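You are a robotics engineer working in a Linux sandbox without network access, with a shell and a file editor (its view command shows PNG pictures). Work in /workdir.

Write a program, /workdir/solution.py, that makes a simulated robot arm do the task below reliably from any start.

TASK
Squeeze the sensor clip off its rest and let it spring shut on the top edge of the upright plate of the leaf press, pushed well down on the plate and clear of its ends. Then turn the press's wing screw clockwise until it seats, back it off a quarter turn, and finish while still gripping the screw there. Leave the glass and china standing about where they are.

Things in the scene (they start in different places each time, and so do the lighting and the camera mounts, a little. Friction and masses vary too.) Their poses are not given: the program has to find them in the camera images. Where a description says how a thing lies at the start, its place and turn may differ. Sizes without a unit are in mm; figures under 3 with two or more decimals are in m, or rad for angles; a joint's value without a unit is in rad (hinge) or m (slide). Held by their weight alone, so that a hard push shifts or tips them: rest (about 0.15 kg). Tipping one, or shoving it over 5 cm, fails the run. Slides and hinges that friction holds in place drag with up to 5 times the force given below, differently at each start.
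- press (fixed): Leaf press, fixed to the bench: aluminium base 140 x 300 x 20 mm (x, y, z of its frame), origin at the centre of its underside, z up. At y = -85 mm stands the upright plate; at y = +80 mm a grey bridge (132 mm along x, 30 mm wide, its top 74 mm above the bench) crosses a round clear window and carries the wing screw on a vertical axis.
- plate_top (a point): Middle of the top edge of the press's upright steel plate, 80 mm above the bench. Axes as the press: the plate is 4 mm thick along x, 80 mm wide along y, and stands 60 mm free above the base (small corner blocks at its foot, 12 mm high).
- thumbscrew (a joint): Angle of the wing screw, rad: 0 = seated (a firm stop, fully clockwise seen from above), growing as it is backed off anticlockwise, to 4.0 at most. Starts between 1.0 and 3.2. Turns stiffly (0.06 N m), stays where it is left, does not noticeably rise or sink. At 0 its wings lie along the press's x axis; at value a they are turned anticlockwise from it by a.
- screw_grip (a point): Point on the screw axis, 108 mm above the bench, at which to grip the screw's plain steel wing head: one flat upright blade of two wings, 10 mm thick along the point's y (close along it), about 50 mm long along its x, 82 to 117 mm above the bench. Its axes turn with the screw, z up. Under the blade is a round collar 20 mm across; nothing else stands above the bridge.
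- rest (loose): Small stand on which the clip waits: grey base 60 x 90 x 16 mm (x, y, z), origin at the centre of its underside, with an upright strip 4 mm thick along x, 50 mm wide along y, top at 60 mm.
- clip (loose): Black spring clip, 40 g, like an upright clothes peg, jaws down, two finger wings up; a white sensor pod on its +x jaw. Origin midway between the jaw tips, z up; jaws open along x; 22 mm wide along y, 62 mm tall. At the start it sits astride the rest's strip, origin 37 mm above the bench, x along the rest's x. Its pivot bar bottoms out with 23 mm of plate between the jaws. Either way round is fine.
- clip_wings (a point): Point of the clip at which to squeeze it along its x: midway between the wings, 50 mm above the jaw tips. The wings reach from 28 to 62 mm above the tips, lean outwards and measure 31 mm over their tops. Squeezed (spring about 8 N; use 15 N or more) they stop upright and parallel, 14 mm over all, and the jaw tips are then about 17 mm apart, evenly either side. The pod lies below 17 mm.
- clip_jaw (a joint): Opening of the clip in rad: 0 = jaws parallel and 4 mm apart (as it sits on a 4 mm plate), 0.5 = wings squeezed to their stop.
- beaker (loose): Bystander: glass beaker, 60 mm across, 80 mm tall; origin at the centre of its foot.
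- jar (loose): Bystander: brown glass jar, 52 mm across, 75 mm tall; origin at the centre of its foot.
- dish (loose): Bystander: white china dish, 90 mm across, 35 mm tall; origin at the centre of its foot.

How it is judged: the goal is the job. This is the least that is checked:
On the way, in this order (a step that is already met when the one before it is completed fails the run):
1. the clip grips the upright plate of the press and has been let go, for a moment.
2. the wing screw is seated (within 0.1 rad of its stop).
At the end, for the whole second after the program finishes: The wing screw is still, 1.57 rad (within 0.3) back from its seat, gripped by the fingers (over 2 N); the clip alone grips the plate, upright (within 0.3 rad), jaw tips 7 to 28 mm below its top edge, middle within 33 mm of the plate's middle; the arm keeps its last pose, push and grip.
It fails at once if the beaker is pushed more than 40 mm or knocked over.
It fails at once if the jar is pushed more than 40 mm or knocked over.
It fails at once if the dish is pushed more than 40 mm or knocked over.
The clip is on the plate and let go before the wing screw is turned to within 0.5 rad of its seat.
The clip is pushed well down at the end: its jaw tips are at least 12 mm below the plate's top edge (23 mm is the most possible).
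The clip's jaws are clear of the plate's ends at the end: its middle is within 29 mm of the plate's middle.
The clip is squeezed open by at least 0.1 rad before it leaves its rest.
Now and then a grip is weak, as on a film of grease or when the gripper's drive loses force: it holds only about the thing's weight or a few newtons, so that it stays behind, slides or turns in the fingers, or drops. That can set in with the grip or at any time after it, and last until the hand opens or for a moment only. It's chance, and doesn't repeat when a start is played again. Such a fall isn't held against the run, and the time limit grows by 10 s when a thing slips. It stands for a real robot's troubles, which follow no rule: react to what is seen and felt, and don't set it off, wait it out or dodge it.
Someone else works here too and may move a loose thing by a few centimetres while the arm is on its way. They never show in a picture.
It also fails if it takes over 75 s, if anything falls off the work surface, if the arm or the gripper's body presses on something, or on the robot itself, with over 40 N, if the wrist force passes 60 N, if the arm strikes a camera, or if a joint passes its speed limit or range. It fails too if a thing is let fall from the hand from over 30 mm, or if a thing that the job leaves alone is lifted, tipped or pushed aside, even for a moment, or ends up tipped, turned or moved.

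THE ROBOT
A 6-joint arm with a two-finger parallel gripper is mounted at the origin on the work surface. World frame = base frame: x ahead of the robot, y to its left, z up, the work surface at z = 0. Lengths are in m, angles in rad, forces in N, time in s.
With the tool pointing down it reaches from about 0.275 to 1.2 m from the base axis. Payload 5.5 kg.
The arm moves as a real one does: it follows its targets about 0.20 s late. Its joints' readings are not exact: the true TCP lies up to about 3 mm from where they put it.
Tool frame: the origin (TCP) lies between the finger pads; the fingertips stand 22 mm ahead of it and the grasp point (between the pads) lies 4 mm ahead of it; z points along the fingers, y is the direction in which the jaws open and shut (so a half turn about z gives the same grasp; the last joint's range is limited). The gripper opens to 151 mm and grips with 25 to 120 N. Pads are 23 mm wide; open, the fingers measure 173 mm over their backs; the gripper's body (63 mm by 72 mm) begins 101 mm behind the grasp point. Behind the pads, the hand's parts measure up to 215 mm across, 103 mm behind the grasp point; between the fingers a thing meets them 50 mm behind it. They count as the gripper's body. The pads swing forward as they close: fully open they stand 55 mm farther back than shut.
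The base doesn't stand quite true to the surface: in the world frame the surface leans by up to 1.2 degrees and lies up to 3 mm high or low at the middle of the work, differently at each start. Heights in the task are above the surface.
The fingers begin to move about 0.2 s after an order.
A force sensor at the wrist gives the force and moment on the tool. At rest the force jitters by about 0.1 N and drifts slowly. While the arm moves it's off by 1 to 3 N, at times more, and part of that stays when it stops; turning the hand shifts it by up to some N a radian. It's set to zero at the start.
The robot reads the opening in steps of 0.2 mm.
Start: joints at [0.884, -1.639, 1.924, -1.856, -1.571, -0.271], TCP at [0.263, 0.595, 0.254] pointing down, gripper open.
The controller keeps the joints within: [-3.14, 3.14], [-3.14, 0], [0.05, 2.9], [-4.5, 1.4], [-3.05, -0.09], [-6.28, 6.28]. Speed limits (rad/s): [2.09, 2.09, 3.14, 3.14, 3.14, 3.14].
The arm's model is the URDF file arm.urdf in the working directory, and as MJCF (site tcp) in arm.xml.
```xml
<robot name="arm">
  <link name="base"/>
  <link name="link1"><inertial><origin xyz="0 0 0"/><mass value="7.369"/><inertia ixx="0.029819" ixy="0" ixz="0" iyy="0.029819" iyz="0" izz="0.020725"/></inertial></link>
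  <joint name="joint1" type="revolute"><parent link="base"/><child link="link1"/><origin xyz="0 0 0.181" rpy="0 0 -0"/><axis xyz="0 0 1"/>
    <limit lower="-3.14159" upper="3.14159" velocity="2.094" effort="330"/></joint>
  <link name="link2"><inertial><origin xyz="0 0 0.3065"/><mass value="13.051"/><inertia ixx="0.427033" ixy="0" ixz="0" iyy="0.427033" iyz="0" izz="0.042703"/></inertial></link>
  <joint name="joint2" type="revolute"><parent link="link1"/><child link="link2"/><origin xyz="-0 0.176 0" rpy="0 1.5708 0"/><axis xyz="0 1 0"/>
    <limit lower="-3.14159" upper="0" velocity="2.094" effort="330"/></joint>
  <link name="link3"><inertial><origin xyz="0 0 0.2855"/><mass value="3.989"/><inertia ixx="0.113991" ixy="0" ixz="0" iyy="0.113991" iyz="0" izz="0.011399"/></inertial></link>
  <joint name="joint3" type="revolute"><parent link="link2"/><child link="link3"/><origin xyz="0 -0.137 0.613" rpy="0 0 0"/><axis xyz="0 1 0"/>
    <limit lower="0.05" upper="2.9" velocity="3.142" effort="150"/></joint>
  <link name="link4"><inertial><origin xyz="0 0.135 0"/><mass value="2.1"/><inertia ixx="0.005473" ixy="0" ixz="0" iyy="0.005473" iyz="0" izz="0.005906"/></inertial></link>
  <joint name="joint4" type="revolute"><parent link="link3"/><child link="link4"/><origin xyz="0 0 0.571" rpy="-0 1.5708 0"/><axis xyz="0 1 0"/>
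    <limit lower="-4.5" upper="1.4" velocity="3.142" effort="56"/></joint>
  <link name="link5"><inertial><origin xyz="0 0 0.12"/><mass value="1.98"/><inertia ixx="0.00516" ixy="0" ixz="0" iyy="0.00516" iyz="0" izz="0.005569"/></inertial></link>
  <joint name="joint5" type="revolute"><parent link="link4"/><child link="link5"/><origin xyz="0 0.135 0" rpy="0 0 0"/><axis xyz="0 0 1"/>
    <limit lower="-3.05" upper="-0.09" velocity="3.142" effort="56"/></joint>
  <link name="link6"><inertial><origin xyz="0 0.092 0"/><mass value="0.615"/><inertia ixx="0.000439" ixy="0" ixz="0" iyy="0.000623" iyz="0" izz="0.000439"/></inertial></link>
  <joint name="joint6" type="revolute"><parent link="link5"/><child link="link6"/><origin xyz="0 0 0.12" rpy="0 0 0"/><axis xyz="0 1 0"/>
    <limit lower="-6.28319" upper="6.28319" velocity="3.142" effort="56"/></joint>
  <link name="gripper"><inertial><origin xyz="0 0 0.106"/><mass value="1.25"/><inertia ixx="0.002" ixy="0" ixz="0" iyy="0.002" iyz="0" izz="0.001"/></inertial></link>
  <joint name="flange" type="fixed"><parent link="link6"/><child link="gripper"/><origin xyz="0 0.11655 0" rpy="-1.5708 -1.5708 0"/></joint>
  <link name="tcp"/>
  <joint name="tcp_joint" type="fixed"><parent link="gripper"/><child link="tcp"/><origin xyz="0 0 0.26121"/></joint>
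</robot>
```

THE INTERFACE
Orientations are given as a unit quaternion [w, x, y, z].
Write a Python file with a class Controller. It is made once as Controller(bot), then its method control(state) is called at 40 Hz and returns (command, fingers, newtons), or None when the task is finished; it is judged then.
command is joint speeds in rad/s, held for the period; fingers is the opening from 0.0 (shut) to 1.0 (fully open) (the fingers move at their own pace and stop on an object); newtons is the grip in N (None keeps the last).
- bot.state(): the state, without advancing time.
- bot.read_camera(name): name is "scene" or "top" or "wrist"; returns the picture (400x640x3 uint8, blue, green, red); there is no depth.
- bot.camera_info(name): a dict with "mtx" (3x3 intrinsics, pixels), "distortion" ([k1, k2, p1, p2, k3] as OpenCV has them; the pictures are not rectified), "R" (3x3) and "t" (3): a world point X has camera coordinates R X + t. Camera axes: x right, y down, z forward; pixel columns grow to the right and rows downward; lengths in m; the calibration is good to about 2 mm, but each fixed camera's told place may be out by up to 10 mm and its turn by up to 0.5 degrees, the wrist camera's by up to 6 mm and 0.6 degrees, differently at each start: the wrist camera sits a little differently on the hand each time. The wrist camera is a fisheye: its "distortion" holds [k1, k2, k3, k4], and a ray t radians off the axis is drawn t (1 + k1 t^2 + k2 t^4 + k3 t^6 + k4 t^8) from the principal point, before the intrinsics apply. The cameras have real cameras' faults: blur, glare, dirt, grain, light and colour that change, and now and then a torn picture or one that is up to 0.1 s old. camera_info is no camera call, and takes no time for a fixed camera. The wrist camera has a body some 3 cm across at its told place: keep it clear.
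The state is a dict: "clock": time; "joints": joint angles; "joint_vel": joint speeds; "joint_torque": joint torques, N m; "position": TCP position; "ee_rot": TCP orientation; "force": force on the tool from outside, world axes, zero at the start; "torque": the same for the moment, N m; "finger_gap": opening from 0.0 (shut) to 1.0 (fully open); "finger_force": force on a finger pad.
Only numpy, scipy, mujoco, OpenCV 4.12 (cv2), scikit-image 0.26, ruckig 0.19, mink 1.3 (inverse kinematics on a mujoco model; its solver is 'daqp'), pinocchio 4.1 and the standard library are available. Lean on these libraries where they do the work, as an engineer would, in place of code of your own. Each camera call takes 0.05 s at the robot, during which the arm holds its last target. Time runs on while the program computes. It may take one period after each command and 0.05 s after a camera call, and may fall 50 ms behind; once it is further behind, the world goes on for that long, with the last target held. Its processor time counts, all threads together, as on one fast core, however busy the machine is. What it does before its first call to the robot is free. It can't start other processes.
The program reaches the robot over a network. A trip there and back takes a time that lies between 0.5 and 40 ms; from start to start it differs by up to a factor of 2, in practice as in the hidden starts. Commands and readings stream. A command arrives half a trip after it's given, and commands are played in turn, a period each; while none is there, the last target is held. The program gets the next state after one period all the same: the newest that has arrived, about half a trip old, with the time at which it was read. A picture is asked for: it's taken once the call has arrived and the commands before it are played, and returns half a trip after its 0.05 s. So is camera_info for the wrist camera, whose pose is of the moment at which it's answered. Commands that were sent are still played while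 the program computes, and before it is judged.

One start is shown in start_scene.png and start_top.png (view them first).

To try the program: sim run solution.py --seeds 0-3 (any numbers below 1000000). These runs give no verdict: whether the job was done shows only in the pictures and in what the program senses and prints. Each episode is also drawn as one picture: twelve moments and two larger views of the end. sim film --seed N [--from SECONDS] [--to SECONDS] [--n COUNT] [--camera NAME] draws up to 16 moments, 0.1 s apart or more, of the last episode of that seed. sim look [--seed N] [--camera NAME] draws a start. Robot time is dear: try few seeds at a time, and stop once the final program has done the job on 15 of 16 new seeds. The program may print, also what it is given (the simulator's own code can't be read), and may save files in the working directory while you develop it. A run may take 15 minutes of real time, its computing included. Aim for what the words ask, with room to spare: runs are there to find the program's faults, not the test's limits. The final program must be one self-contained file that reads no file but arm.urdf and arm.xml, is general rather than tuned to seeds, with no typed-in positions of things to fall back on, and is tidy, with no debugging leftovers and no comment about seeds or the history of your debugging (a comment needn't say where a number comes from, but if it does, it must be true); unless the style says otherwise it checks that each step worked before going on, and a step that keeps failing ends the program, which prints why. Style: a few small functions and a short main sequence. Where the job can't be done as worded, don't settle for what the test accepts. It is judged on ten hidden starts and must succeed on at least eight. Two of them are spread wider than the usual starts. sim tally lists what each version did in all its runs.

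View /workdir/start_scene.png

View /workdir/start_top.png

```bash
cd /workdir; ls -la; cat arm.xml; sim --help; sim run --help; sim look --help; sim film --help; nproc; python -V
```

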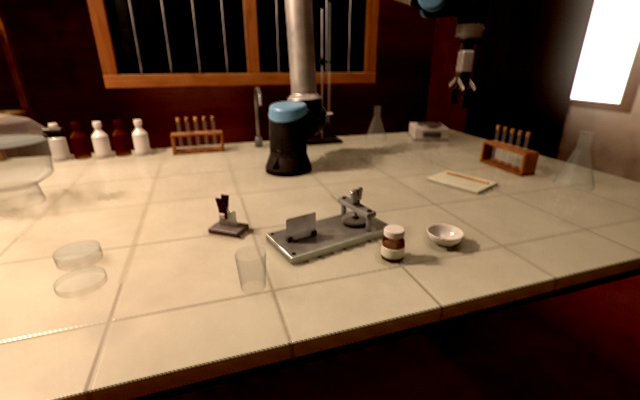

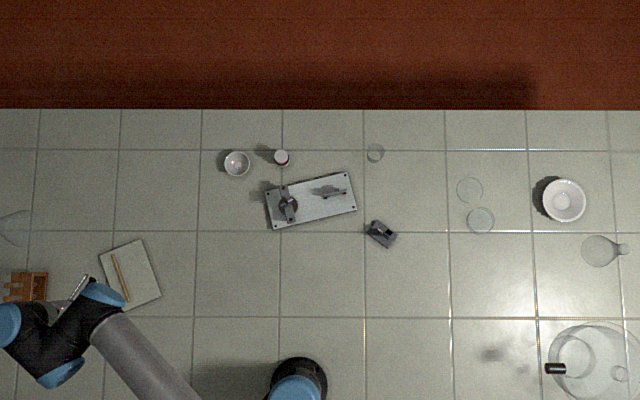

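```text
total 712
drwxr-xr-x  3 agent agent   4096 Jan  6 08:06 .
drwxr-xr-x 23 root  root    4096 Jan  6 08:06 ..
-rw-r--r--  1 agent agent   2863 Jan  1  1970 arm.urdf
-rw-r--r--  1 agent agent   1917 Jan  1  1970 arm.xml
drwxr-xr-x  2 agent agent   4096 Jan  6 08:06 pics
-rw-r--r--  1 agent agent 278121 Jan  1  1970 start_scene.png
-rw-r--r--  1 agent agent 429476 Jan  1  1970 start_top.png
<mujoco model="arm">
  <compiler angle="radian" eulerseq="XYZ"/>
  <worldbody>
    <body name="link1" pos="0 0 0.181" euler="0 0 -0">
      <joint name="joint1" axis="0 0 1" range="-3.14159 3.14159" armature="7.42"/>
      <inertial pos="0 0 0" mass="7.369" fullinertia="0.029819 0.029819 0.020725 0 0 0"/>
      <body name="link2" pos="-0 0.176 0" euler="0 1.5708 0">
        <joint name="joint2" axis="0 1 0" range="-3.14159 0" armature="7.43"/>
        <inertial pos="0 0 0.3065" mass="13.051" fullinertia="0.427033 0.427033 0.042703 0 0 0"/>
        <body name="link3" pos="0 -0.137 0.613" euler="0 0 0">
          <joint name="joint3" axis="0 1 0" range="0.05 2.9" armature="2.79"/>
          <inertial pos="0 0 0.2855" mass="3.989" fullinertia="0.113991 0.113991 0.011399 0 0 0"/>
          <body name="link4" pos="0 0 0.571" euler="-0 1.5708 0">
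            <joint name="joint4" axis="0 1 0" range="-4.5 1.4" armature="0.85"/>
            <inertial pos="0 0.135 0" mass="2.1" fullinertia="0.005473 0.005473 0.005906 0 0 0"/>
            <body name="link5" pos="0 0.135 0" euler="0 0 0">
              <joint name="joint5" axis="0 0 1" range="-3.05 -0.09" armature="0.842"/>
              <inertial pos="0 0 0.12" mass="1.98" fullinertia="0.00516 0.00516 0.005569 0 0 0"/>
              <body name="link6" pos="0 0 0.12" euler="0 0 0">
                <joint name="joint6" axis="0 1 0" range="-6.28319 6.28319" armature="0.833"/>
                <inertial pos="0 0.092 0" mass="0.615" fullinertia="0.000439 0.000623 0.000439 0 0 0"/>
                <body name="gripper" pos="0 0.11655 0" euler="-1.5708 -1.5708 0">
                  <inertial pos="0 0 0.106" mass="1.25" diaginertia="0.002 0.002 0.001"/>
                  <site name="tcp" pos="0 0 0.26121"/>
                </body>
              </body>
            </body>
          </body>
        </body>
      </body>
    </body>
  </worldbody>
</mujoco>usage: sim [-h] {run,look,film,tally} ...

positional arguments:
  {run,look,film,tally}

options:
  -h, --help            show this help message and exit
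usage: sim run [-h] [--seeds SEEDS] [--film] program

positional arguments:
  program

options:
  -h, --help     show this help message and exit
  --seeds SEEDS
  --film
usage: sim look [-h] [--seed SEED] [--camera CAMERA]

options:
  -h, --help       show this help message and exit
  --seed SEED
  --camera CAMERA
usage: sim film [-h] [--seed SEED] [--from START] [--to STOP] [--n N]
                [--camera CAMERA]

options:
  -h, --help       show this help message and exit
  --seed SEED
  --from START
  --to STOP
  --n N
  --camera CAMERA
4
Python 3.13.15
```

```bash
cd /workdir; for s in 1 2 3 4 5 6; do sim look --seed $s --camera top; done; sim look --seed 1 --camera wrist; sim look --seed 2; ls pics; sim tally
```

```text
picture: /workdir/pics/look_1.png
picture: /workdir/pics/look_2.png
picture: /workdir/pics/look_3.png
picture: /workdir/pics/look_4.png
picture: /workdir/pics/look_5.png
picture: /workdir/pics/look_6.png
picture: /workdir/pics/look_7.png
picture: /workdir/pics/look_8.png
look_1.png
look_2.png
look_3.png
look_4.png
look_5.png
look_6.png
look_7.png
look_8.png
no runs yet
```

```bash
cd /workdir; python -c "
import cv2,numpy as np
im=[cv2.imread(f'pics/look_{i}.png') for i in range(1,9)]
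print([i.shape for i in im])
cv2.imwrite('m.png',np.vstack([np.hstack(im[i:i+2]) for i in (0,2,4)]))
"
```

View /workdir/m.png

View /workdir/pics/look_7.png

View /workdir/pics/look_8.png

```text
[(400, 640, 3), (400, 640, 3), (400, 640, 3), (400, 640, 3), (400, 640, 3), (400, 640, 3), (400, 640, 3), (400, 640, 3)]
```

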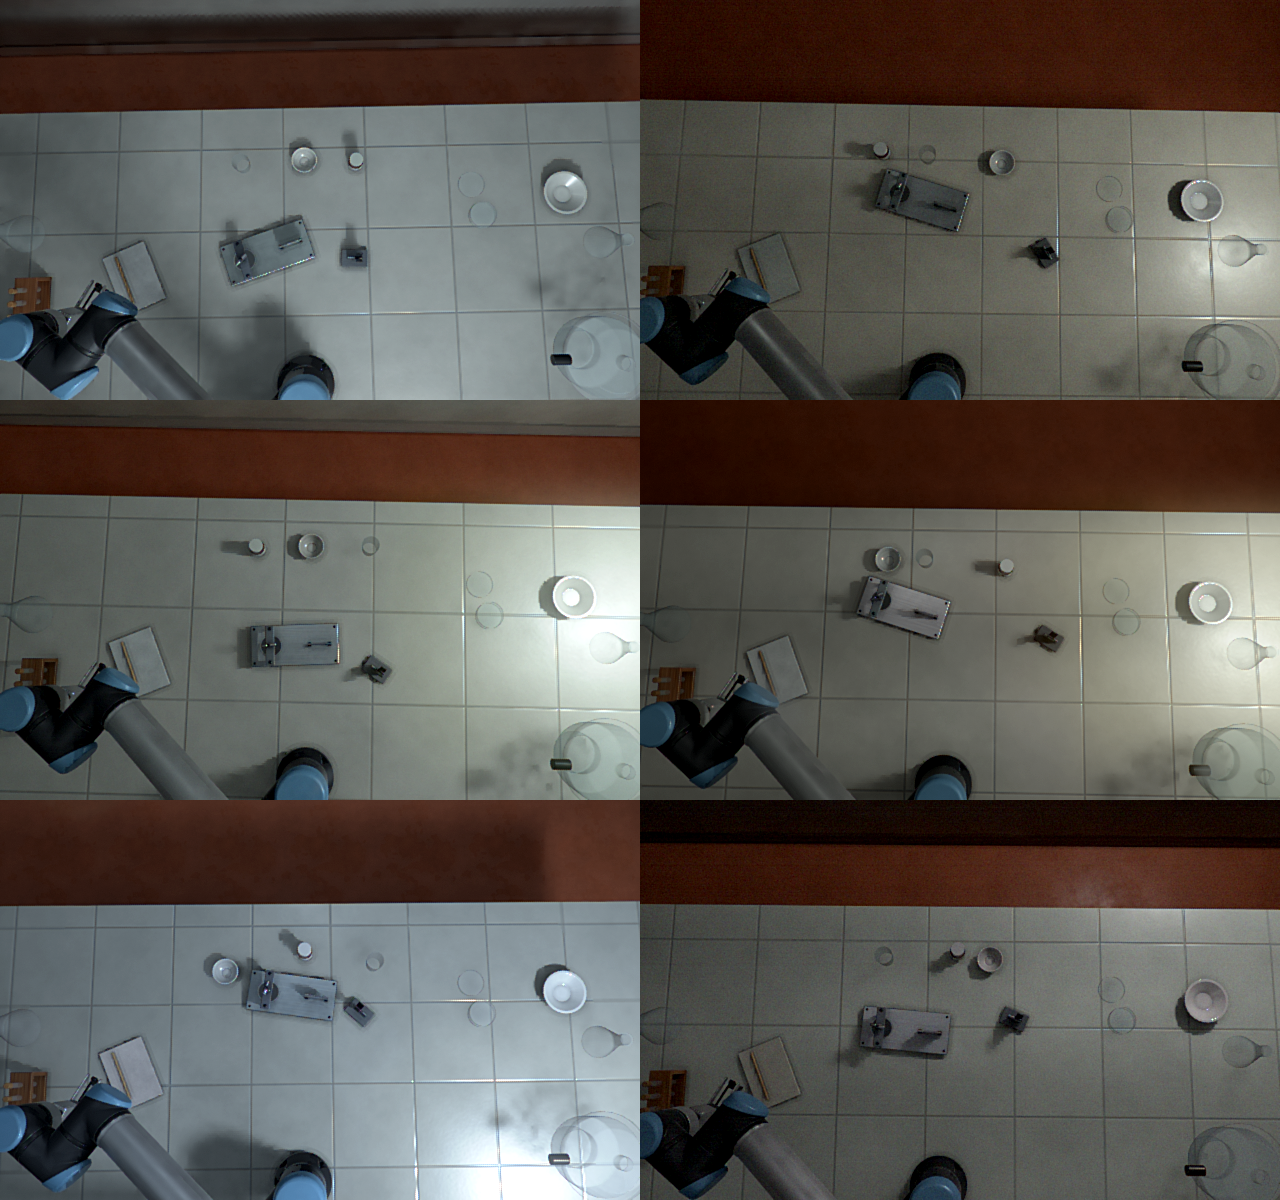

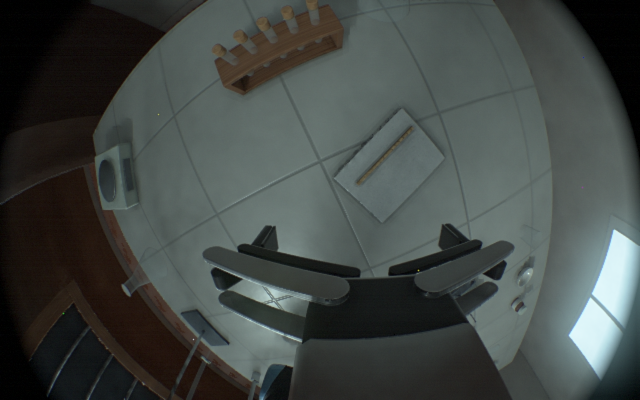

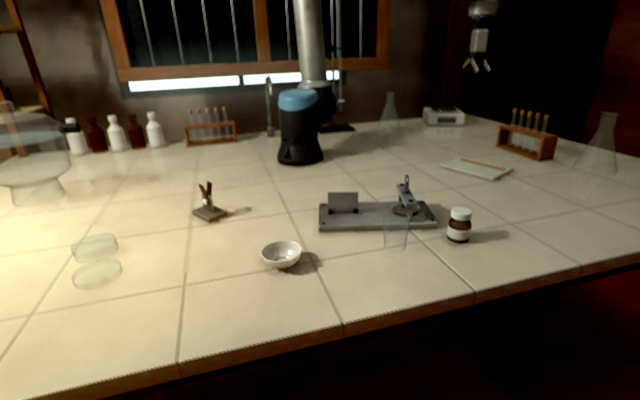

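```bash
cd /workdir; mkdir -p d; cat > probe0.py <<'E'
import numpy as np, cv2, pickle, time
class Controller:
    def __init__(s,bot):
        s.bot=bot; s.g=s.run(); next(s.g)
    def control(s,st):
        try: return s.g.send(st)
        except StopIteration: return None
    def run(s):
        st=yield
        D={}
        np.set_printoptions(precision=4,suppress=True)
        print(st)
        for n in ('top','scene','wrist'):
            D[n]=(s.bot.read_camera(n),s.bot.camera_info(n)); print(n,D[n][1], s.bot.state()['clock'])
        D['st']=st; D['f']=[]
        for f in (0.4,0.2,0.0):
            for i in range(50):
                st=yield np.zeros(6),f,25
                if i%3==0: print(round(st['clock'],3),st['finger_gap'],st['finger_force'],st['force'])
            D['f'].append((s.bot.read_camera('wrist'),st))
        pickle.dump(D,open('d/p0.pkl','wb'))
E
sim run probe0.py --seeds 1
```

```text
seed 1: ran (5.44 s)
  peaks (forces smoothed over 0.04 s; joint_speed as a share of its limit): {'wrist_N': 0.24, 'joint_speed': 0.0}
  printed:
    {'clock': 0.0, 'joints': array([ 0.884 , -1.6387,  1.9242, -1.8563, -1.5708, -0.271 ]), 'joint_vel': array([-0.0004,  0.0003, -0.0012, -0.0001,  0.0018,  0.0013]), 'joint_torque': array([ -0.8932, -39.2906, -47.3953,  -4.5711,  -0.0378,   0.0033]), 'position': array([0.2626, 0.5946, 0.254 ]), 'ee_rot': array([-0.    ,  0.8378,  0.5459,  0.    ]), 'force': array([0., 0., 0.]), 'torque': array([0.0088, 0.0059, 0.0033]), 'finger_force': 0.0, 'finger_gap': 0.9994562334217507}
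    top {'mtx': array([[505.2222,   0.    , 319.5556],
           [  0.    , 504.7889, 195.2111],
           [  0.    ,   0.    ,   1.    ]]), 'distortion': array([0., 0., 0., 0., 0.]), 'R': array([[-0.02  , -0.9998, -0.0061],
           [-0.992 ,  0.0206, -0.1249],
           [ 0.125 ,  0.0036, -0.9921]]), 't': array([-0.0289,  0.6197,  1.6893])} 0.0583
    scene {'mtx': array([[359.5   ,   0.    , 327.5389],
           [  0.    , 359.1111, 200.    ],
           [  0.    ,   0.    ,   1.    ]]), 'distortion': array([-0.0546,  0.0641,  0.0003, -0.    , -0.0207]), 'R': array([[ 0.3359,  0.9419,  0.0041],
           [ 0.3368, -0.1161, -0.9344],
           [-0.8796,  0.3152, -0.3563]]), 't': array([-0.1644, -0.1399,  1.4669])} 0.125
    wrist {'mtx': array([[213.91,   0.  , 338.01],
           [  0.  , 214.27, 203.65],
           [  0.  ,   0.  ,   1.  ]]), 'distortion': array([-0.0184, -0.0068,  0.0014, -0.0001]), 'R': array([[ 0.9148, -0.4039,  0.0001],
           [-0.3843, -0.8705,  0.3073],
           [-0.1241, -0.2812, -0.9516]]), 't': array([0.0249, 0.5561, 0.6582])} 0.2
    0.225 0.9994562334217507 0.0 [-0.0219 -0.0456 -0.0799]
    0.3 0.9994562334217507 0.0 [-0.0572 -0.037  -0.015 ]
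    0.375 0.9994562334217507 0.0 [-0.0534 -0.0159 -0.0361]
    0.45 0.9757161803713528 0.0 [-0.005   0.0735  0.0943]
    0.525 0.9199270557029178 0.0 [ 0.0707  0.0809 -0.0006]
    0.6 0.8498938992042441 0.0 [-0.0025 -0.0015  0.0393]
    0.675 0.7679907161803713 0.0 [-0.0881  0.0198 -0.0393]
    0.75 0.6742175066312998 0.0 [-0.0109  0.1435 -0.0232]
    0.825 0.5721352785145889 0.0 [ 0.025   0.0693 -0.3474]
    0.9 0.49023209549071617 0.0 [ 0.0342  0.0618 -0.2047]
    0.975 0.4107029177718833 0.0 [ 0.0024  0.0302 -0.2239]
    1.05 0.4000198938992042 0.0 [ 0.0017 -0.0136  0.0518]
    1.125 0.4000198938992042 0.0 [0.0455 0.0512 0.0112]
    1.2 0.4000198938992042 0.0 [-0.0671  0.0428 -0.024 ]
    1.275 0.4000198938992042 0.0 [-0.0183  0.0151  0.0588]
    1.35 0.4000198938992042 0.0 [ 0.0225 -0.0148  0.0406]
    1.425 0.4000198938992042 0.0 [0.0092 0.0388 0.0447]
    1.533 0.4000198938992042 0.0 [-0.0532  0.0706  0.1004]
    1.608 0.4000198938992042 0.0 [-0.035   0.0095  0.0067]
    1.683 0.4000198938992042 0.0 [-0.0208 -0.0021  0.0536]
    1.758 0.36678381962864726 0.0 [-0.0465  0.0332 -0.0923]
    1.833 0.2872546419098143 0.0 [-0.0234  0.0097 -0.1069]
    1.908 0.20891246684350132 0.0 [0.0541 0.0421 0.0192]
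    1.983 0.20060344827586207 0.0 [-0.0158  0.0243  0.0383]
    2.058 0.19941644562334218 0.0 [-0.05    0.0141  0.0056]
    2.133 0.19941644562334218 0.0 [-0.0594  0.086   0.1087]
    2.208 0.19941644562334218 0.0 [0.0071 0.0139 0.0434]
    2.283 0.19941644562334218 0.0 [0.0566 0.0681 0.0427]
    2.358 0.19941644562334218 0.0 [-0.0049 -0.0106  0.1121]
    2.433 0.19941644562334218 0.0 [-0.0965  0.0386  0.0465]
    2.508 0.19941644562334218 0.0 [-0.0653  0.1319  0.0227]
    2.583 0.19941644562334218 0.0 [-0.0761  0.0739  0.0751]
    2.658 0.19941644562334218 0.0 [-0.0394  0.0235  0.0354]
    2.733 0.19941644562334218 0.0 [-0.0991  0.0813 -0.035 ]
    2.85 0.19941644562334218 0.0 [0.0444 0.0483 0.0998]
    2.925 0.19941644562334218 0.0 [-0.0821  0.081   0.0846]
    3.0 0.19941644562334218 0.0 [-0.1386  0.089   0.1298]
    3.075 0.16618037135278516 0.0 [-0.054   0.0478 -0.0145]
    3.15 0.08783819628647214 0.0 [0.0204 0.0797 0.028 ]
    3.225 0.009496021220159152 0.0 [0.0281 0.0126 0.0057]
    3.3 0.0 0.0 [-0.1425 -0.0561  0.0998]
    3.375 0.0 0.0 [-0.083   0.1267  0.0593]
    3.45 0.0 0.0 [-0.0822  0.179   0.0086]
    3.525 -0.0 0.0 [-0.0226  0.0228  0.113 ]
    3.6 0.0 0.0 [-0.0133  0.0968 -0.0522]
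    3.675 -0.0 0.0 [-0.0331  0.0329  0.1018]
    3.75 0.0 0.0 [0.0456 0.094  0.0085]
    3.825 -0.0 0.0 [-0.0263  0.0772 -0.0588]
    3.9 -0.0 0.0 [-0.1089  0.1275  0.0785]
    3.975 0.0 0.0 [-0.0517  0.0996  0.0588]
    4.05 -0.0 0.0 [-0.1033  0.1269 -0.0089]
seed 1 drawn, picture: /workdir/pics/film_1_1.png
1 run
```

```bash
cd /workdir; python -c "
import cv2,numpy as np,pickle
from scipy.spatial.transform import Rotation as Ro
np.set_printoptions(precision=4,suppress=True)
D=pickle.load(open('d/p0.pkl','rb'))
st=D['st'];R=Ro.from_quat(st['ee_rot'],scalar_first=True).as_matrix();c=D['wrist'][1]
print(R); C=-c['R'].T@c['t']; print(R.T@(C-st['position'])); print(R.T@c['R'].T)
for n in ('top','scene'): c=D[n][1];print(-c['R'].T@c['t'])
im=[D['wrist'][0]]+[f[0] for f in D['f']]
cv2.imwrite('m.png',np.vstack([np.hstack(im[i:i+2]) for i in (0,2)]))
"
```

View /workdir/m.png

```text
[[ 0.4039  0.9148  0.    ]
 [ 0.9148 -0.4039  0.    ]
 [ 0.      0.     -1.    ]]
[ 0.0814 -0.025  -0.2014]
[[ 0.0001 -0.9516 -0.3073]
 [ 1.      0.      0.0001]
 [-0.0001 -0.3073  0.9516]]
[ 0.4029 -0.0477  1.7533]
[ 1.3927 -0.3238  0.3926]
```

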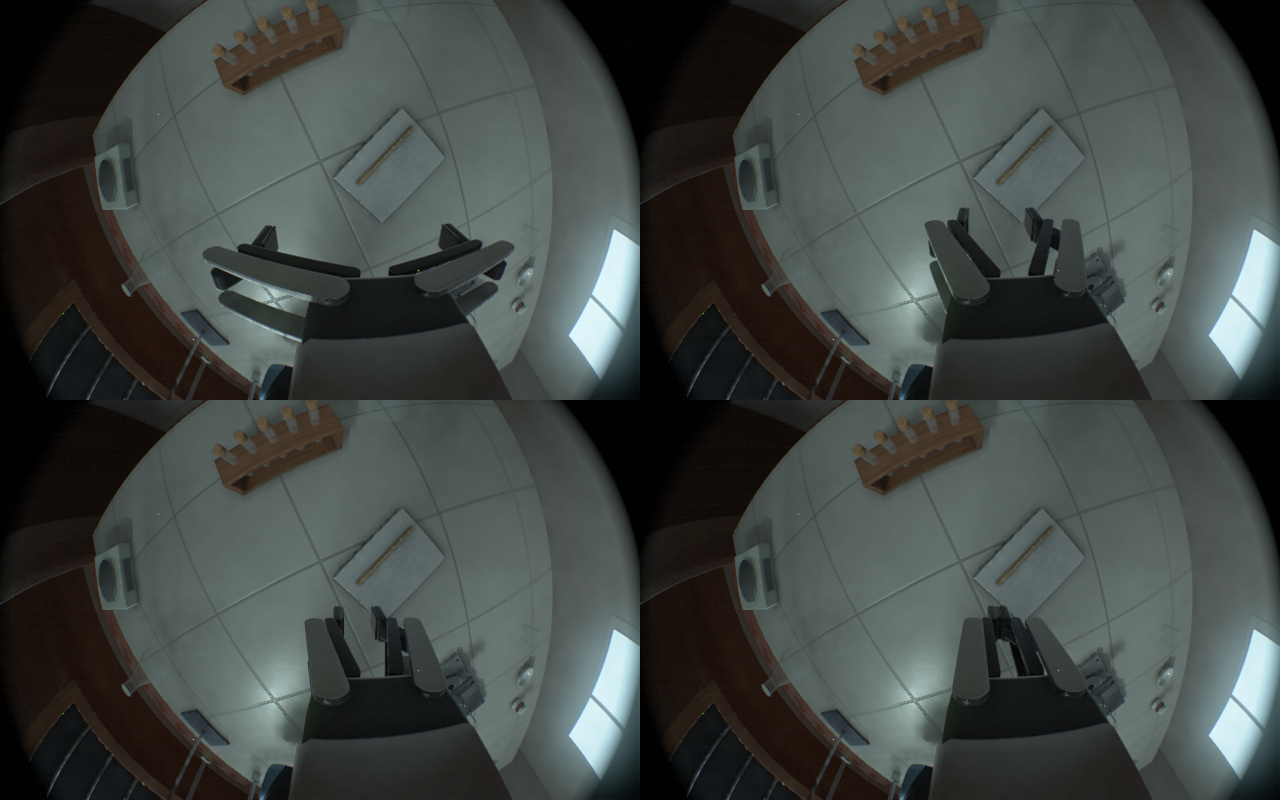

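```bash
cd /workdir; for s in $(seq 7 24); do sim look --seed $s --camera top >/dev/null; done; ls pics | wc -l; python -c "
import cv2,numpy as np
im=[cv2.imread(f'pics/look_{i}.png')[110:330,170:490] for i in range(9,27)]
im=[cv2.resize(i,None,fx=1.5,fy=1.5,interpolation=cv2.INTER_CUBIC) for i in im]
cv2.imwrite('m.png',np.vstack([np.hstack(im[i:i+4]) for i in (0,4,8,12)]))
"
```

View /workdir/m.png

```text
27
```

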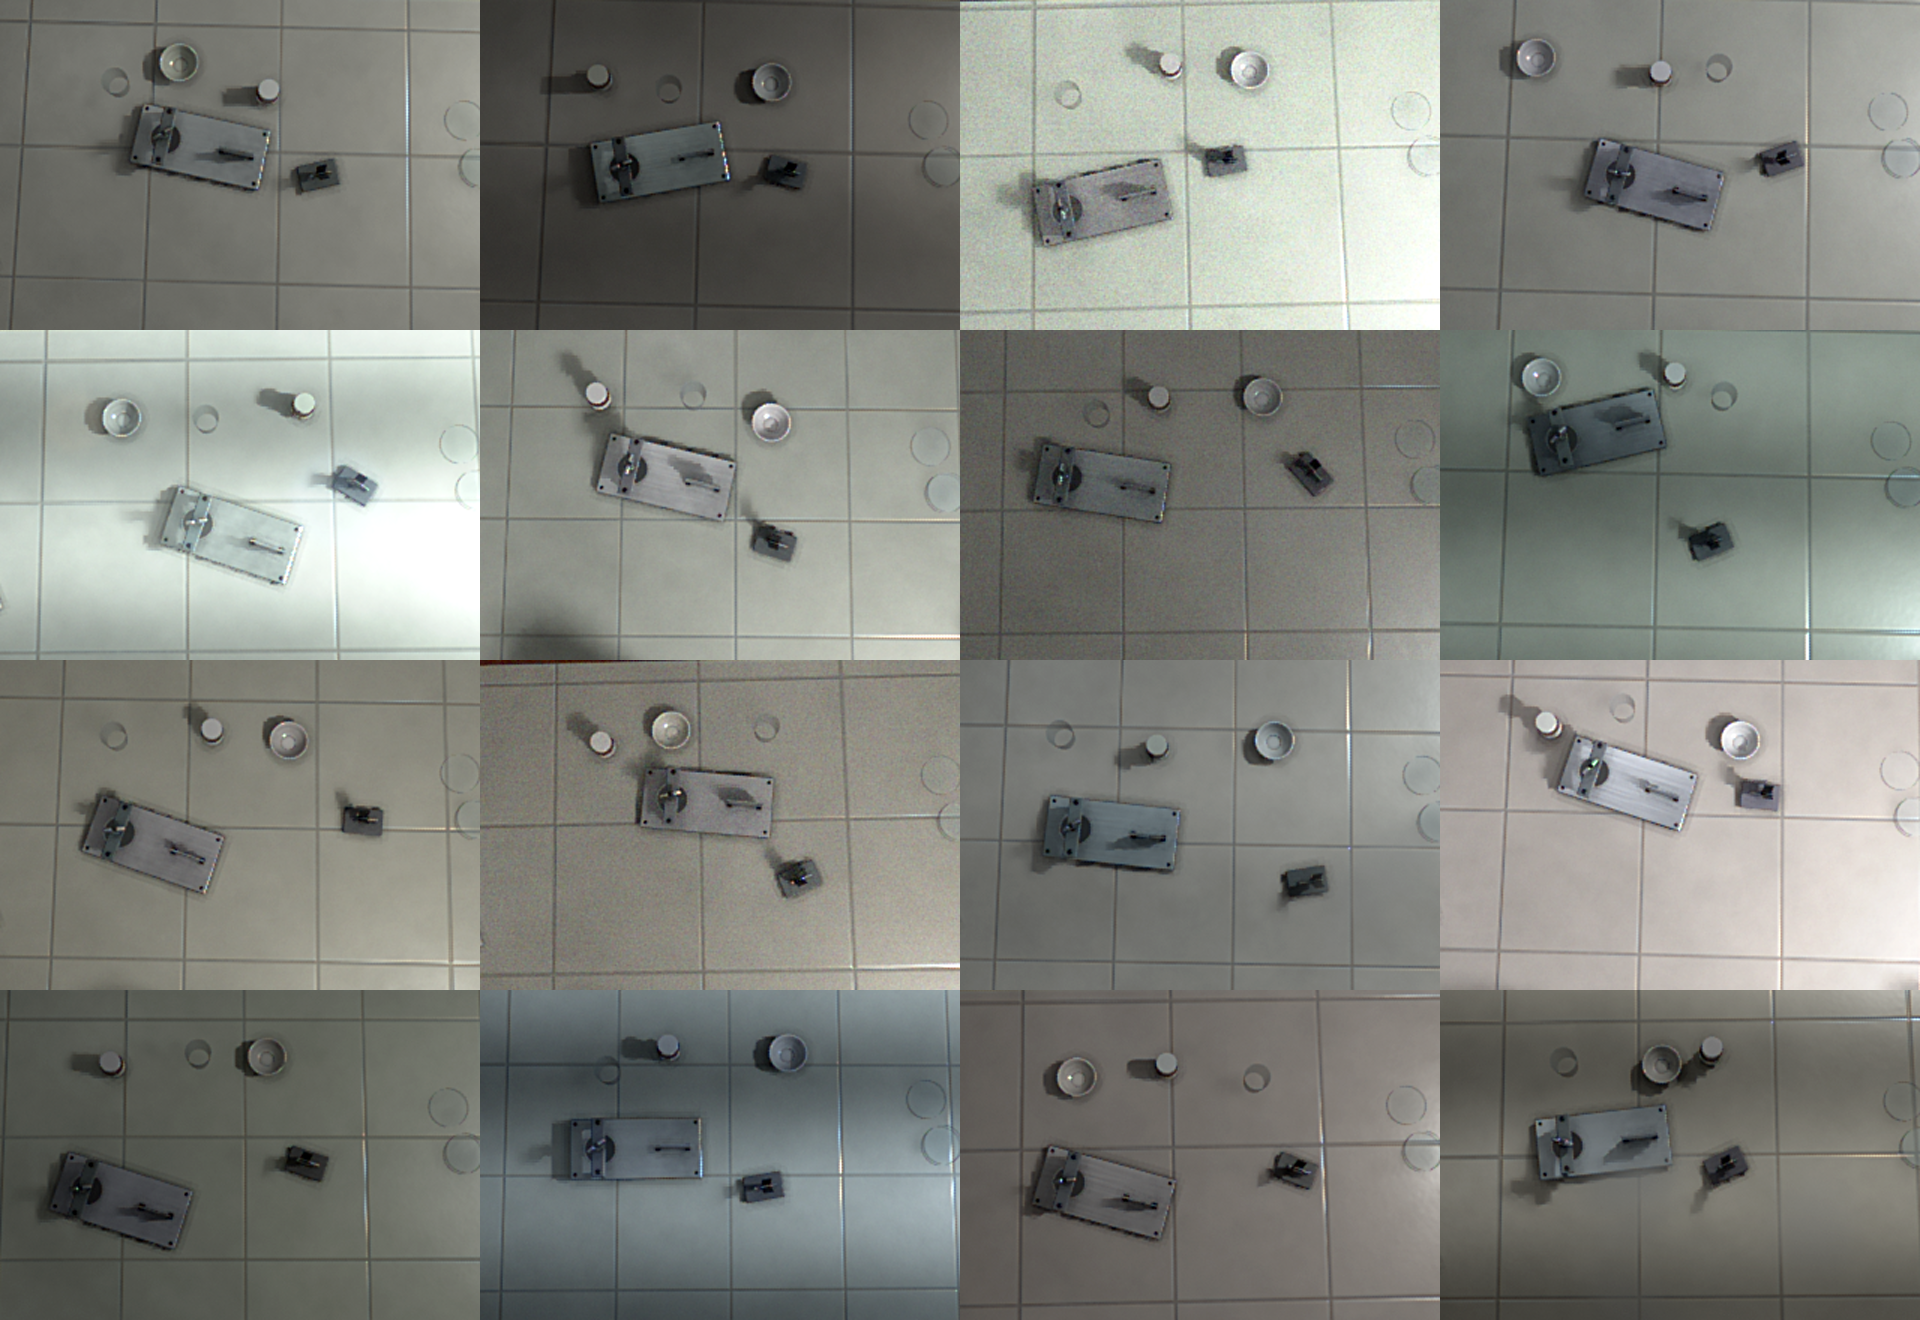

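```bash
cd /workdir; cat > lib.py <<'E'
import cv2, mujoco, numpy as np
from ruckig import InputParameter, Ruckig, Trajectory
from scipy.spatial.transform import Rotation
cv2.setNumThreads(1)
DT=0.025
def rot(v): return cv2.Rodrigues(np.asarray(v,float))[0]
def rz(a): return rot([0,0,a])
def down(yaw): return rz(yaw)@np.diag([1.,-1,-1])
def project(info,pts):
    c=pts@info['R'].T+info['t']; d=info['distortion']
    if len(d)==4:
        r=np.hypot(c[...,0],c[...,1])+1e-12; t=np.arctan2(r,c[...,2]); t2=t*t
        xy=c[...,:2]*(t*(1+t2*(d[0]+t2*(d[1]+t2*(d[2]+t2*d[3]))))/r)[...,None]
    else:
        xy=c[...,:2]/c[...,2:]; r2=(xy**2).sum(-1,keepdims=True)
        xy=xy*(1+r2*(d[0]+r2*(d[1]+r2*d[4])))
    return xy*np.diag(info['mtx'])[:2]+info['mtx'][:2,2]
def loggray(im): return np.log(im.astype(np.float32).mean(2)+8)
def plan_view(g,info,centre,half,z,res):
    n=int(half/res); a=np.arange(-n,n+1)*res
    X,Y=np.meshgrid(centre[0]+a,centre[1]+a)
    uv=project(info,np.dstack([X,Y,np.full_like(X,z)])).astype(np.float32)
    return cv2.remap(g,uv,None,cv2.INTER_LINEAR,borderMode=cv2.BORDER_REPLICATE),X,Y
def find_rect(g,info,centre,half,size,res,dark,allowed,step=3):
    P,X,Y=plan_view(g,info,centre,half,size[2],res); P=cv2.GaussianBlur(P,(0,0),0.8)
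    ok=allowed(X,Y).astype(np.uint8); n=len(P)//2; a,b=[int(round(s/2/res)) for s in size[:2]]; best=(-1,)
    for deg in range(0,180,step):
        M=cv2.getRotationMatrix2D((n,n),deg,1); Q=cv2.warpAffine(P,M,P.shape,borderMode=cv2.BORDER_REPLICATE)
        gx,gy=cv2.Sobel(Q,-1,1,0,scale=1/4),cv2.Sobel(Q,-1,0,1,scale=1/4)
        m=cv2.magnitude(gx,gy)+(0.12 if dark else 0.06); gx,gy=gx/m,gy/m
        if not dark: gx,gy=gx*gx,gy*gy
        ex,ey=cv2.blur(gx,(1,2*b)),cv2.blur(gy,(2*a,1)); s=-1 if dark else 1
        S=np.array([np.roll(ex,-a,1),s*np.roll(ex,a,1),np.roll(ey,-b,0),s*np.roll(ey,b,0)])
        S=(S.mean(0)+S.min(0))/2*cv2.warpAffine(ok,M,P.shape,flags=cv2.INTER_NEAREST)
        _,v,_,uv=cv2.minMaxLoc(S)
        if v>best[0]:
            u=cv2.invertAffineTransform(M)@[*uv,1]; best=(v,np.asarray(centre[:2])+(u-n)*res,np.radians(deg))
    return best
def coarse(im,info):
    g=loggray(im); c=(0.6,0.0)
    area=lambda X,Y:(abs(X-.6)<.33)&(abs(Y)<.48)
    s,p,yaw=find_rect(g,info,c,0.6,(.14,.3,.02),0.0035,False,area,2)
    R=rz(yaw); o=np.array([*p,0]); gb=cv2.GaussianBlur(g,(0,0),1)
    def shade(sg):
        t=np.linspace(0,6.28,24); pts=np.c_[.028*np.cos(t),sg*.08+.028*np.sin(t),t*0+.025]
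        uv=project(info,o+pts@R.T).round().astype(int); return gb[uv[:,1],uv[:,0]].mean()
    d=shade(1)-shade(-1)
    if d>0: yaw-=np.pi
    def off(X,Y):
        x=(X-p[0])*R[0,0]+(Y-p[1])*R[1,0]; y=(X-p[0])*R[0,1]+(Y-p[1])*R[1,1]
        return area(X,Y)&((abs(x)>.09)|(abs(y)>.17))
    r=find_rect(g,info,c,0.55,(.06,.09,.016),0.003,True,off,6)
    return (s,p,yaw,d),r
class Arm:
    def __init__(s):
        s.m=mujoco.MjModel.from_xml_path('arm.xml'); s.d=mujoco.MjData(s.m); s.grip=(1.0,25)
    def fk(s,q):
        s.d.qpos[:]=q; mujoco.mj_kinematics(s.m,s.d); return s.d.site_xpos[0].copy(),s.d.site_xmat[0].reshape(3,3).copy()
    def ik(s,p,R,q):
        J=np.zeros((6,6))
        for _ in range(3):
            p0,R0=s.fk(q); mujoco.mj_comPos(s.m,s.d); mujoco.mj_jacSite(s.m,s.d,J[:3],J[3:],0)
            q=q+np.linalg.solve(J,np.r_[p-p0,cv2.Rodrigues(R@R0.T)[0].ravel()])
        return q
    def start(s,st):
        s.st=st; s.q=st['joints'].copy(); s.p,s.R=s.fk(s.q)
    def step(s,p,R):
        q=s.ik(p,R,s.q); v=(q-s.q)/DT; s.q,s.p,s.R=q,p,R
        s.st=yield (v,*s.grip)
    def wait(s,t):
        for _ in range(round(t/DT)): yield from s.step(s.p,s.R)
    def move(s,p,R,v=0.5,w=1.8):
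        p0,R0=s.p,s.R; r=cv2.Rodrigues(R@R0.T)[0].ravel()
        T=max(np.linalg.norm(p-p0)/v*1.875,np.linalg.norm(r)/w*1.875,0.5); n=int(T/DT)+1
        for i in range(1,n+1):
            u=i/n; u=u**3*(10-15*u+6*u*u)
            yield from s.step(p0+u*(p-p0),rot(u*r)@R0)
E
cat > t0.py <<'E'
from lib import *
import pickle,time
info=pickle.load(open('d/p0.pkl','rb'))['top'][1]
out=[]
for i in list(range(1,7))+list(range(9,27)):
    im=cv2.imread(f'pics/look_{i}.png'); t=time.time(); a,b=coarse(im,info); print(i,a,b,time.time()-t)
    for (x,sz) in ((a,(.07,.15)),(b,(.03,.045))):
        c=np.array([[1,1],[1,-1],[-1,-1],[-1,1]])*sz; P=np.c_[c,[.02]*4]@rz(x[2]).T+[*x[1],0]
        uv=project(info,P).round().astype(np.int32); cv2.polylines(im,[uv],True,(0,255,0)); cv2.line(im,uv[0],uv[3],(0,0,255))
    out.append(im[110:330,170:490])
cv2.imwrite('m.png',np.vstack([np.hstack(out[i:i+6]) for i in range(0,24,6)]))
E
python t0.py
```

View /workdir/m.png

```text
1 (0.4448925852775574, array([0.4373246 , 0.14955004]), np.float64(0.3141592653589793), np.float32(-0.26760626)) (0.5422402024269104, array([ 0.408, -0.15 ]), np.float64(0.0)) 0.45376086235046387
2 (0.5334773659706116, array([0.61696887, 0.09752978]), np.float64(-0.3141592653589793), np.float32(0.29228902)) (0.6988142132759094, array([ 0.41910392, -0.3226788 ]), np.float64(2.0943951023931953)) 0.30940866470336914
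3 (0.46896183490753174, array([0.4495, 0.0455]), np.float64(0.0), np.float32(-0.50935316)) (0.542887806892395, array([ 0.36313677, -0.2227124 ]), np.float64(2.4085543677521746)) 0.2929573059082031
4 (0.5527074337005615, array([0.58539326, 0.15430131]), np.float64(-0.34906585039886595), np.float32(0.6954434)) (0.5890058279037476, array([ 0.46649891, -0.33686564]), np.float64(2.5132741228718345)) 0.2940070629119873
5 (0.37733879685401917, array([0.62214455, 0.05697253]), np.float64(-0.13962634015954611), np.float32(0.40015697)) (0.5107123851776123, array([ 0.56227662, -0.17191552]), np.float64(2.4085543677521746)) 0.2946610450744629
6 (0.4269106984138489, array([0.50364695, 0.14431421]), np.float64(-0.13962634015954611), np.float32(0.5271833)) (0.6365901827812195, array([ 0.5334502, -0.2232311]), np.float64(2.722713633111154)) 0.2934446334838867
9 (0.4686318635940552, array([0.58895604, 0.01357501]), np.float64(-0.24434609527920603), np.float32(0.3439827)) (0.6256927251815796, array([ 0.50886132, -0.24939876]), np.float64(0.20943951023931956)) 0.2926647663116455
10 (0.5912839770317078, array([0.5464827 , 0.06164332]), np.float64(0.17453292519943295), np.float32(-0.76860166)) (0.5159934759140015, array([ 0.51320091, -0.22077798]), np.float64(2.9321531433504737)) 0.2983109951019287
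11 (0.47580766677856445, array([0.45063941, 0.14716203]), np.float64(0.20943951023931956), np.float32(-0.29837418)) (0.6171225905418396, array([ 0.54454858, -0.13252222]), np.float64(0.10471975511965978)) 0.2939295768737793
12 (0.4126279354095459, array([ 0.48942021, -0.00470224]), np.float64(-0.27925268031909267), np.float32(0.29529428)) (0.5735992193222046, array([ 0.54455633, -0.30506393]), np.float64(0.3141592653589793)) 0.29023146629333496
13 (0.3664034605026245, array([ 0.45256675, -0.04690349]), np.float64(-0.34906585039886595), np.float32(0.23639297)) (0.524954080581665, array([ 0.5531192 , -0.33319993]), np.float64(2.6179938779914944)) 0.3020498752593994
14 (0.469359815120697, array([0.58299244, 0.04752623]), np.float64(-0.24434609527920603), np.float32(0.5188284)) (0.5774058103561401, array([ 0.42690204, -0.19295361]), np.float64(2.827433388230814)) 0.2884786128997803
15 (0.4292014241218567, array([0.57321611, 0.15043644]), np.float64(-0.17453292519943275), np.float32(0.6018126)) (0.6180102825164795, array([ 0.58067328, -0.32824302]), np.float64(2.303834612632515)) 0.304166316986084
16 (0.4358752369880676, array([0.68378553, 0.11084216]), np.float64(0.20943951023931956), np.float32(-0.2935946)) (0.6186583042144775, array([ 0.42859881, -0.138707  ]), np.float64(0.4188790204786391)) 0.2936673164367676
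17 (0.43678608536720276, array([0.49148966, 0.12143622]), np.float64(-0.34906585039886595), np.float32(0.42622042)) (0.6435912251472473, array([ 0.54148479, -0.35583278]), np.float64(3.036872898470133)) 0.2941915988922119
18 (0.42174041271209717, array([ 0.58804062, -0.04160797]), np.float64(-0.03490658503988664), np.float32(0.30057478)) (0.45729634165763855, array([ 0.41310365, -0.24998951]), np.float64(0.3141592653589793)) 0.3175930976867676
19 (0.34430035948753357, array([0.5254168 , 0.14832345]), np.float64(-0.13962634015954611), np.float32(0.1800108)) (0.590600848197937, array([ 0.402, -0.306]), np.float64(0.0)) 0.40310239791870117
20 (0.40079888701438904, array([0.62845662, 0.04227553]), np.float64(-0.3141592653589793), np.float32(0.37123013)) (0.5547709465026855, array([ 0.60145167, -0.24449109]), np.float64(3.036872898470133)) 0.4482846260070801
21 (0.46103382110595703, array([0.4313913 , 0.19462876]), np.float64(-0.3141592653589793), np.float32(0.46389794)) (0.6876110434532166, array([ 0.51442324, -0.22454536]), np.float64(2.827433388230814)) 0.4499478340148926
22 (0.4381469488143921, array([0.551 , 0.1155]), np.float64(0.0), np.float32(-0.4271574)) (0.6152234077453613, array([ 0.46084744, -0.16846829]), np.float64(0.10471975511965978)) 0.38443422317504883
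23 (0.4800494909286499, array([0.45639198, 0.14676933]), np.float64(-0.27925268031909267), np.float32(0.42488337)) (0.5586110353469849, array([ 0.49472304, -0.28808638]), np.float64(2.722713633111154)) 0.42067885398864746
24 (0.42863568663597107, array([0.56813955, 0.1022297 ]), np.float64(0.10471975511965978), np.float32(-0.33207273)) (0.5722928643226624, array([ 0.50751552, -0.17581701]), np.float64(0.4188790204786391)) 0.34552884101867676
25 (0.4876875579357147, array([0.67006   , 0.10236013]), np.float64(-0.3141592653589793), np.float32(0.6408322)) (0.6158216595649719, array([ 0.567, -0.174]), np.float64(0.0)) 0.35400915145874023
26 (0.495290607213974, array([0.6105, 0.056 ]), np.float64(0.0), np.float32(-0.7769606)) (0.6922874450683594, array([ 0.40192533, -0.27378536]), np.float64(2.4085543677521746)) 0.3575291633605957
```

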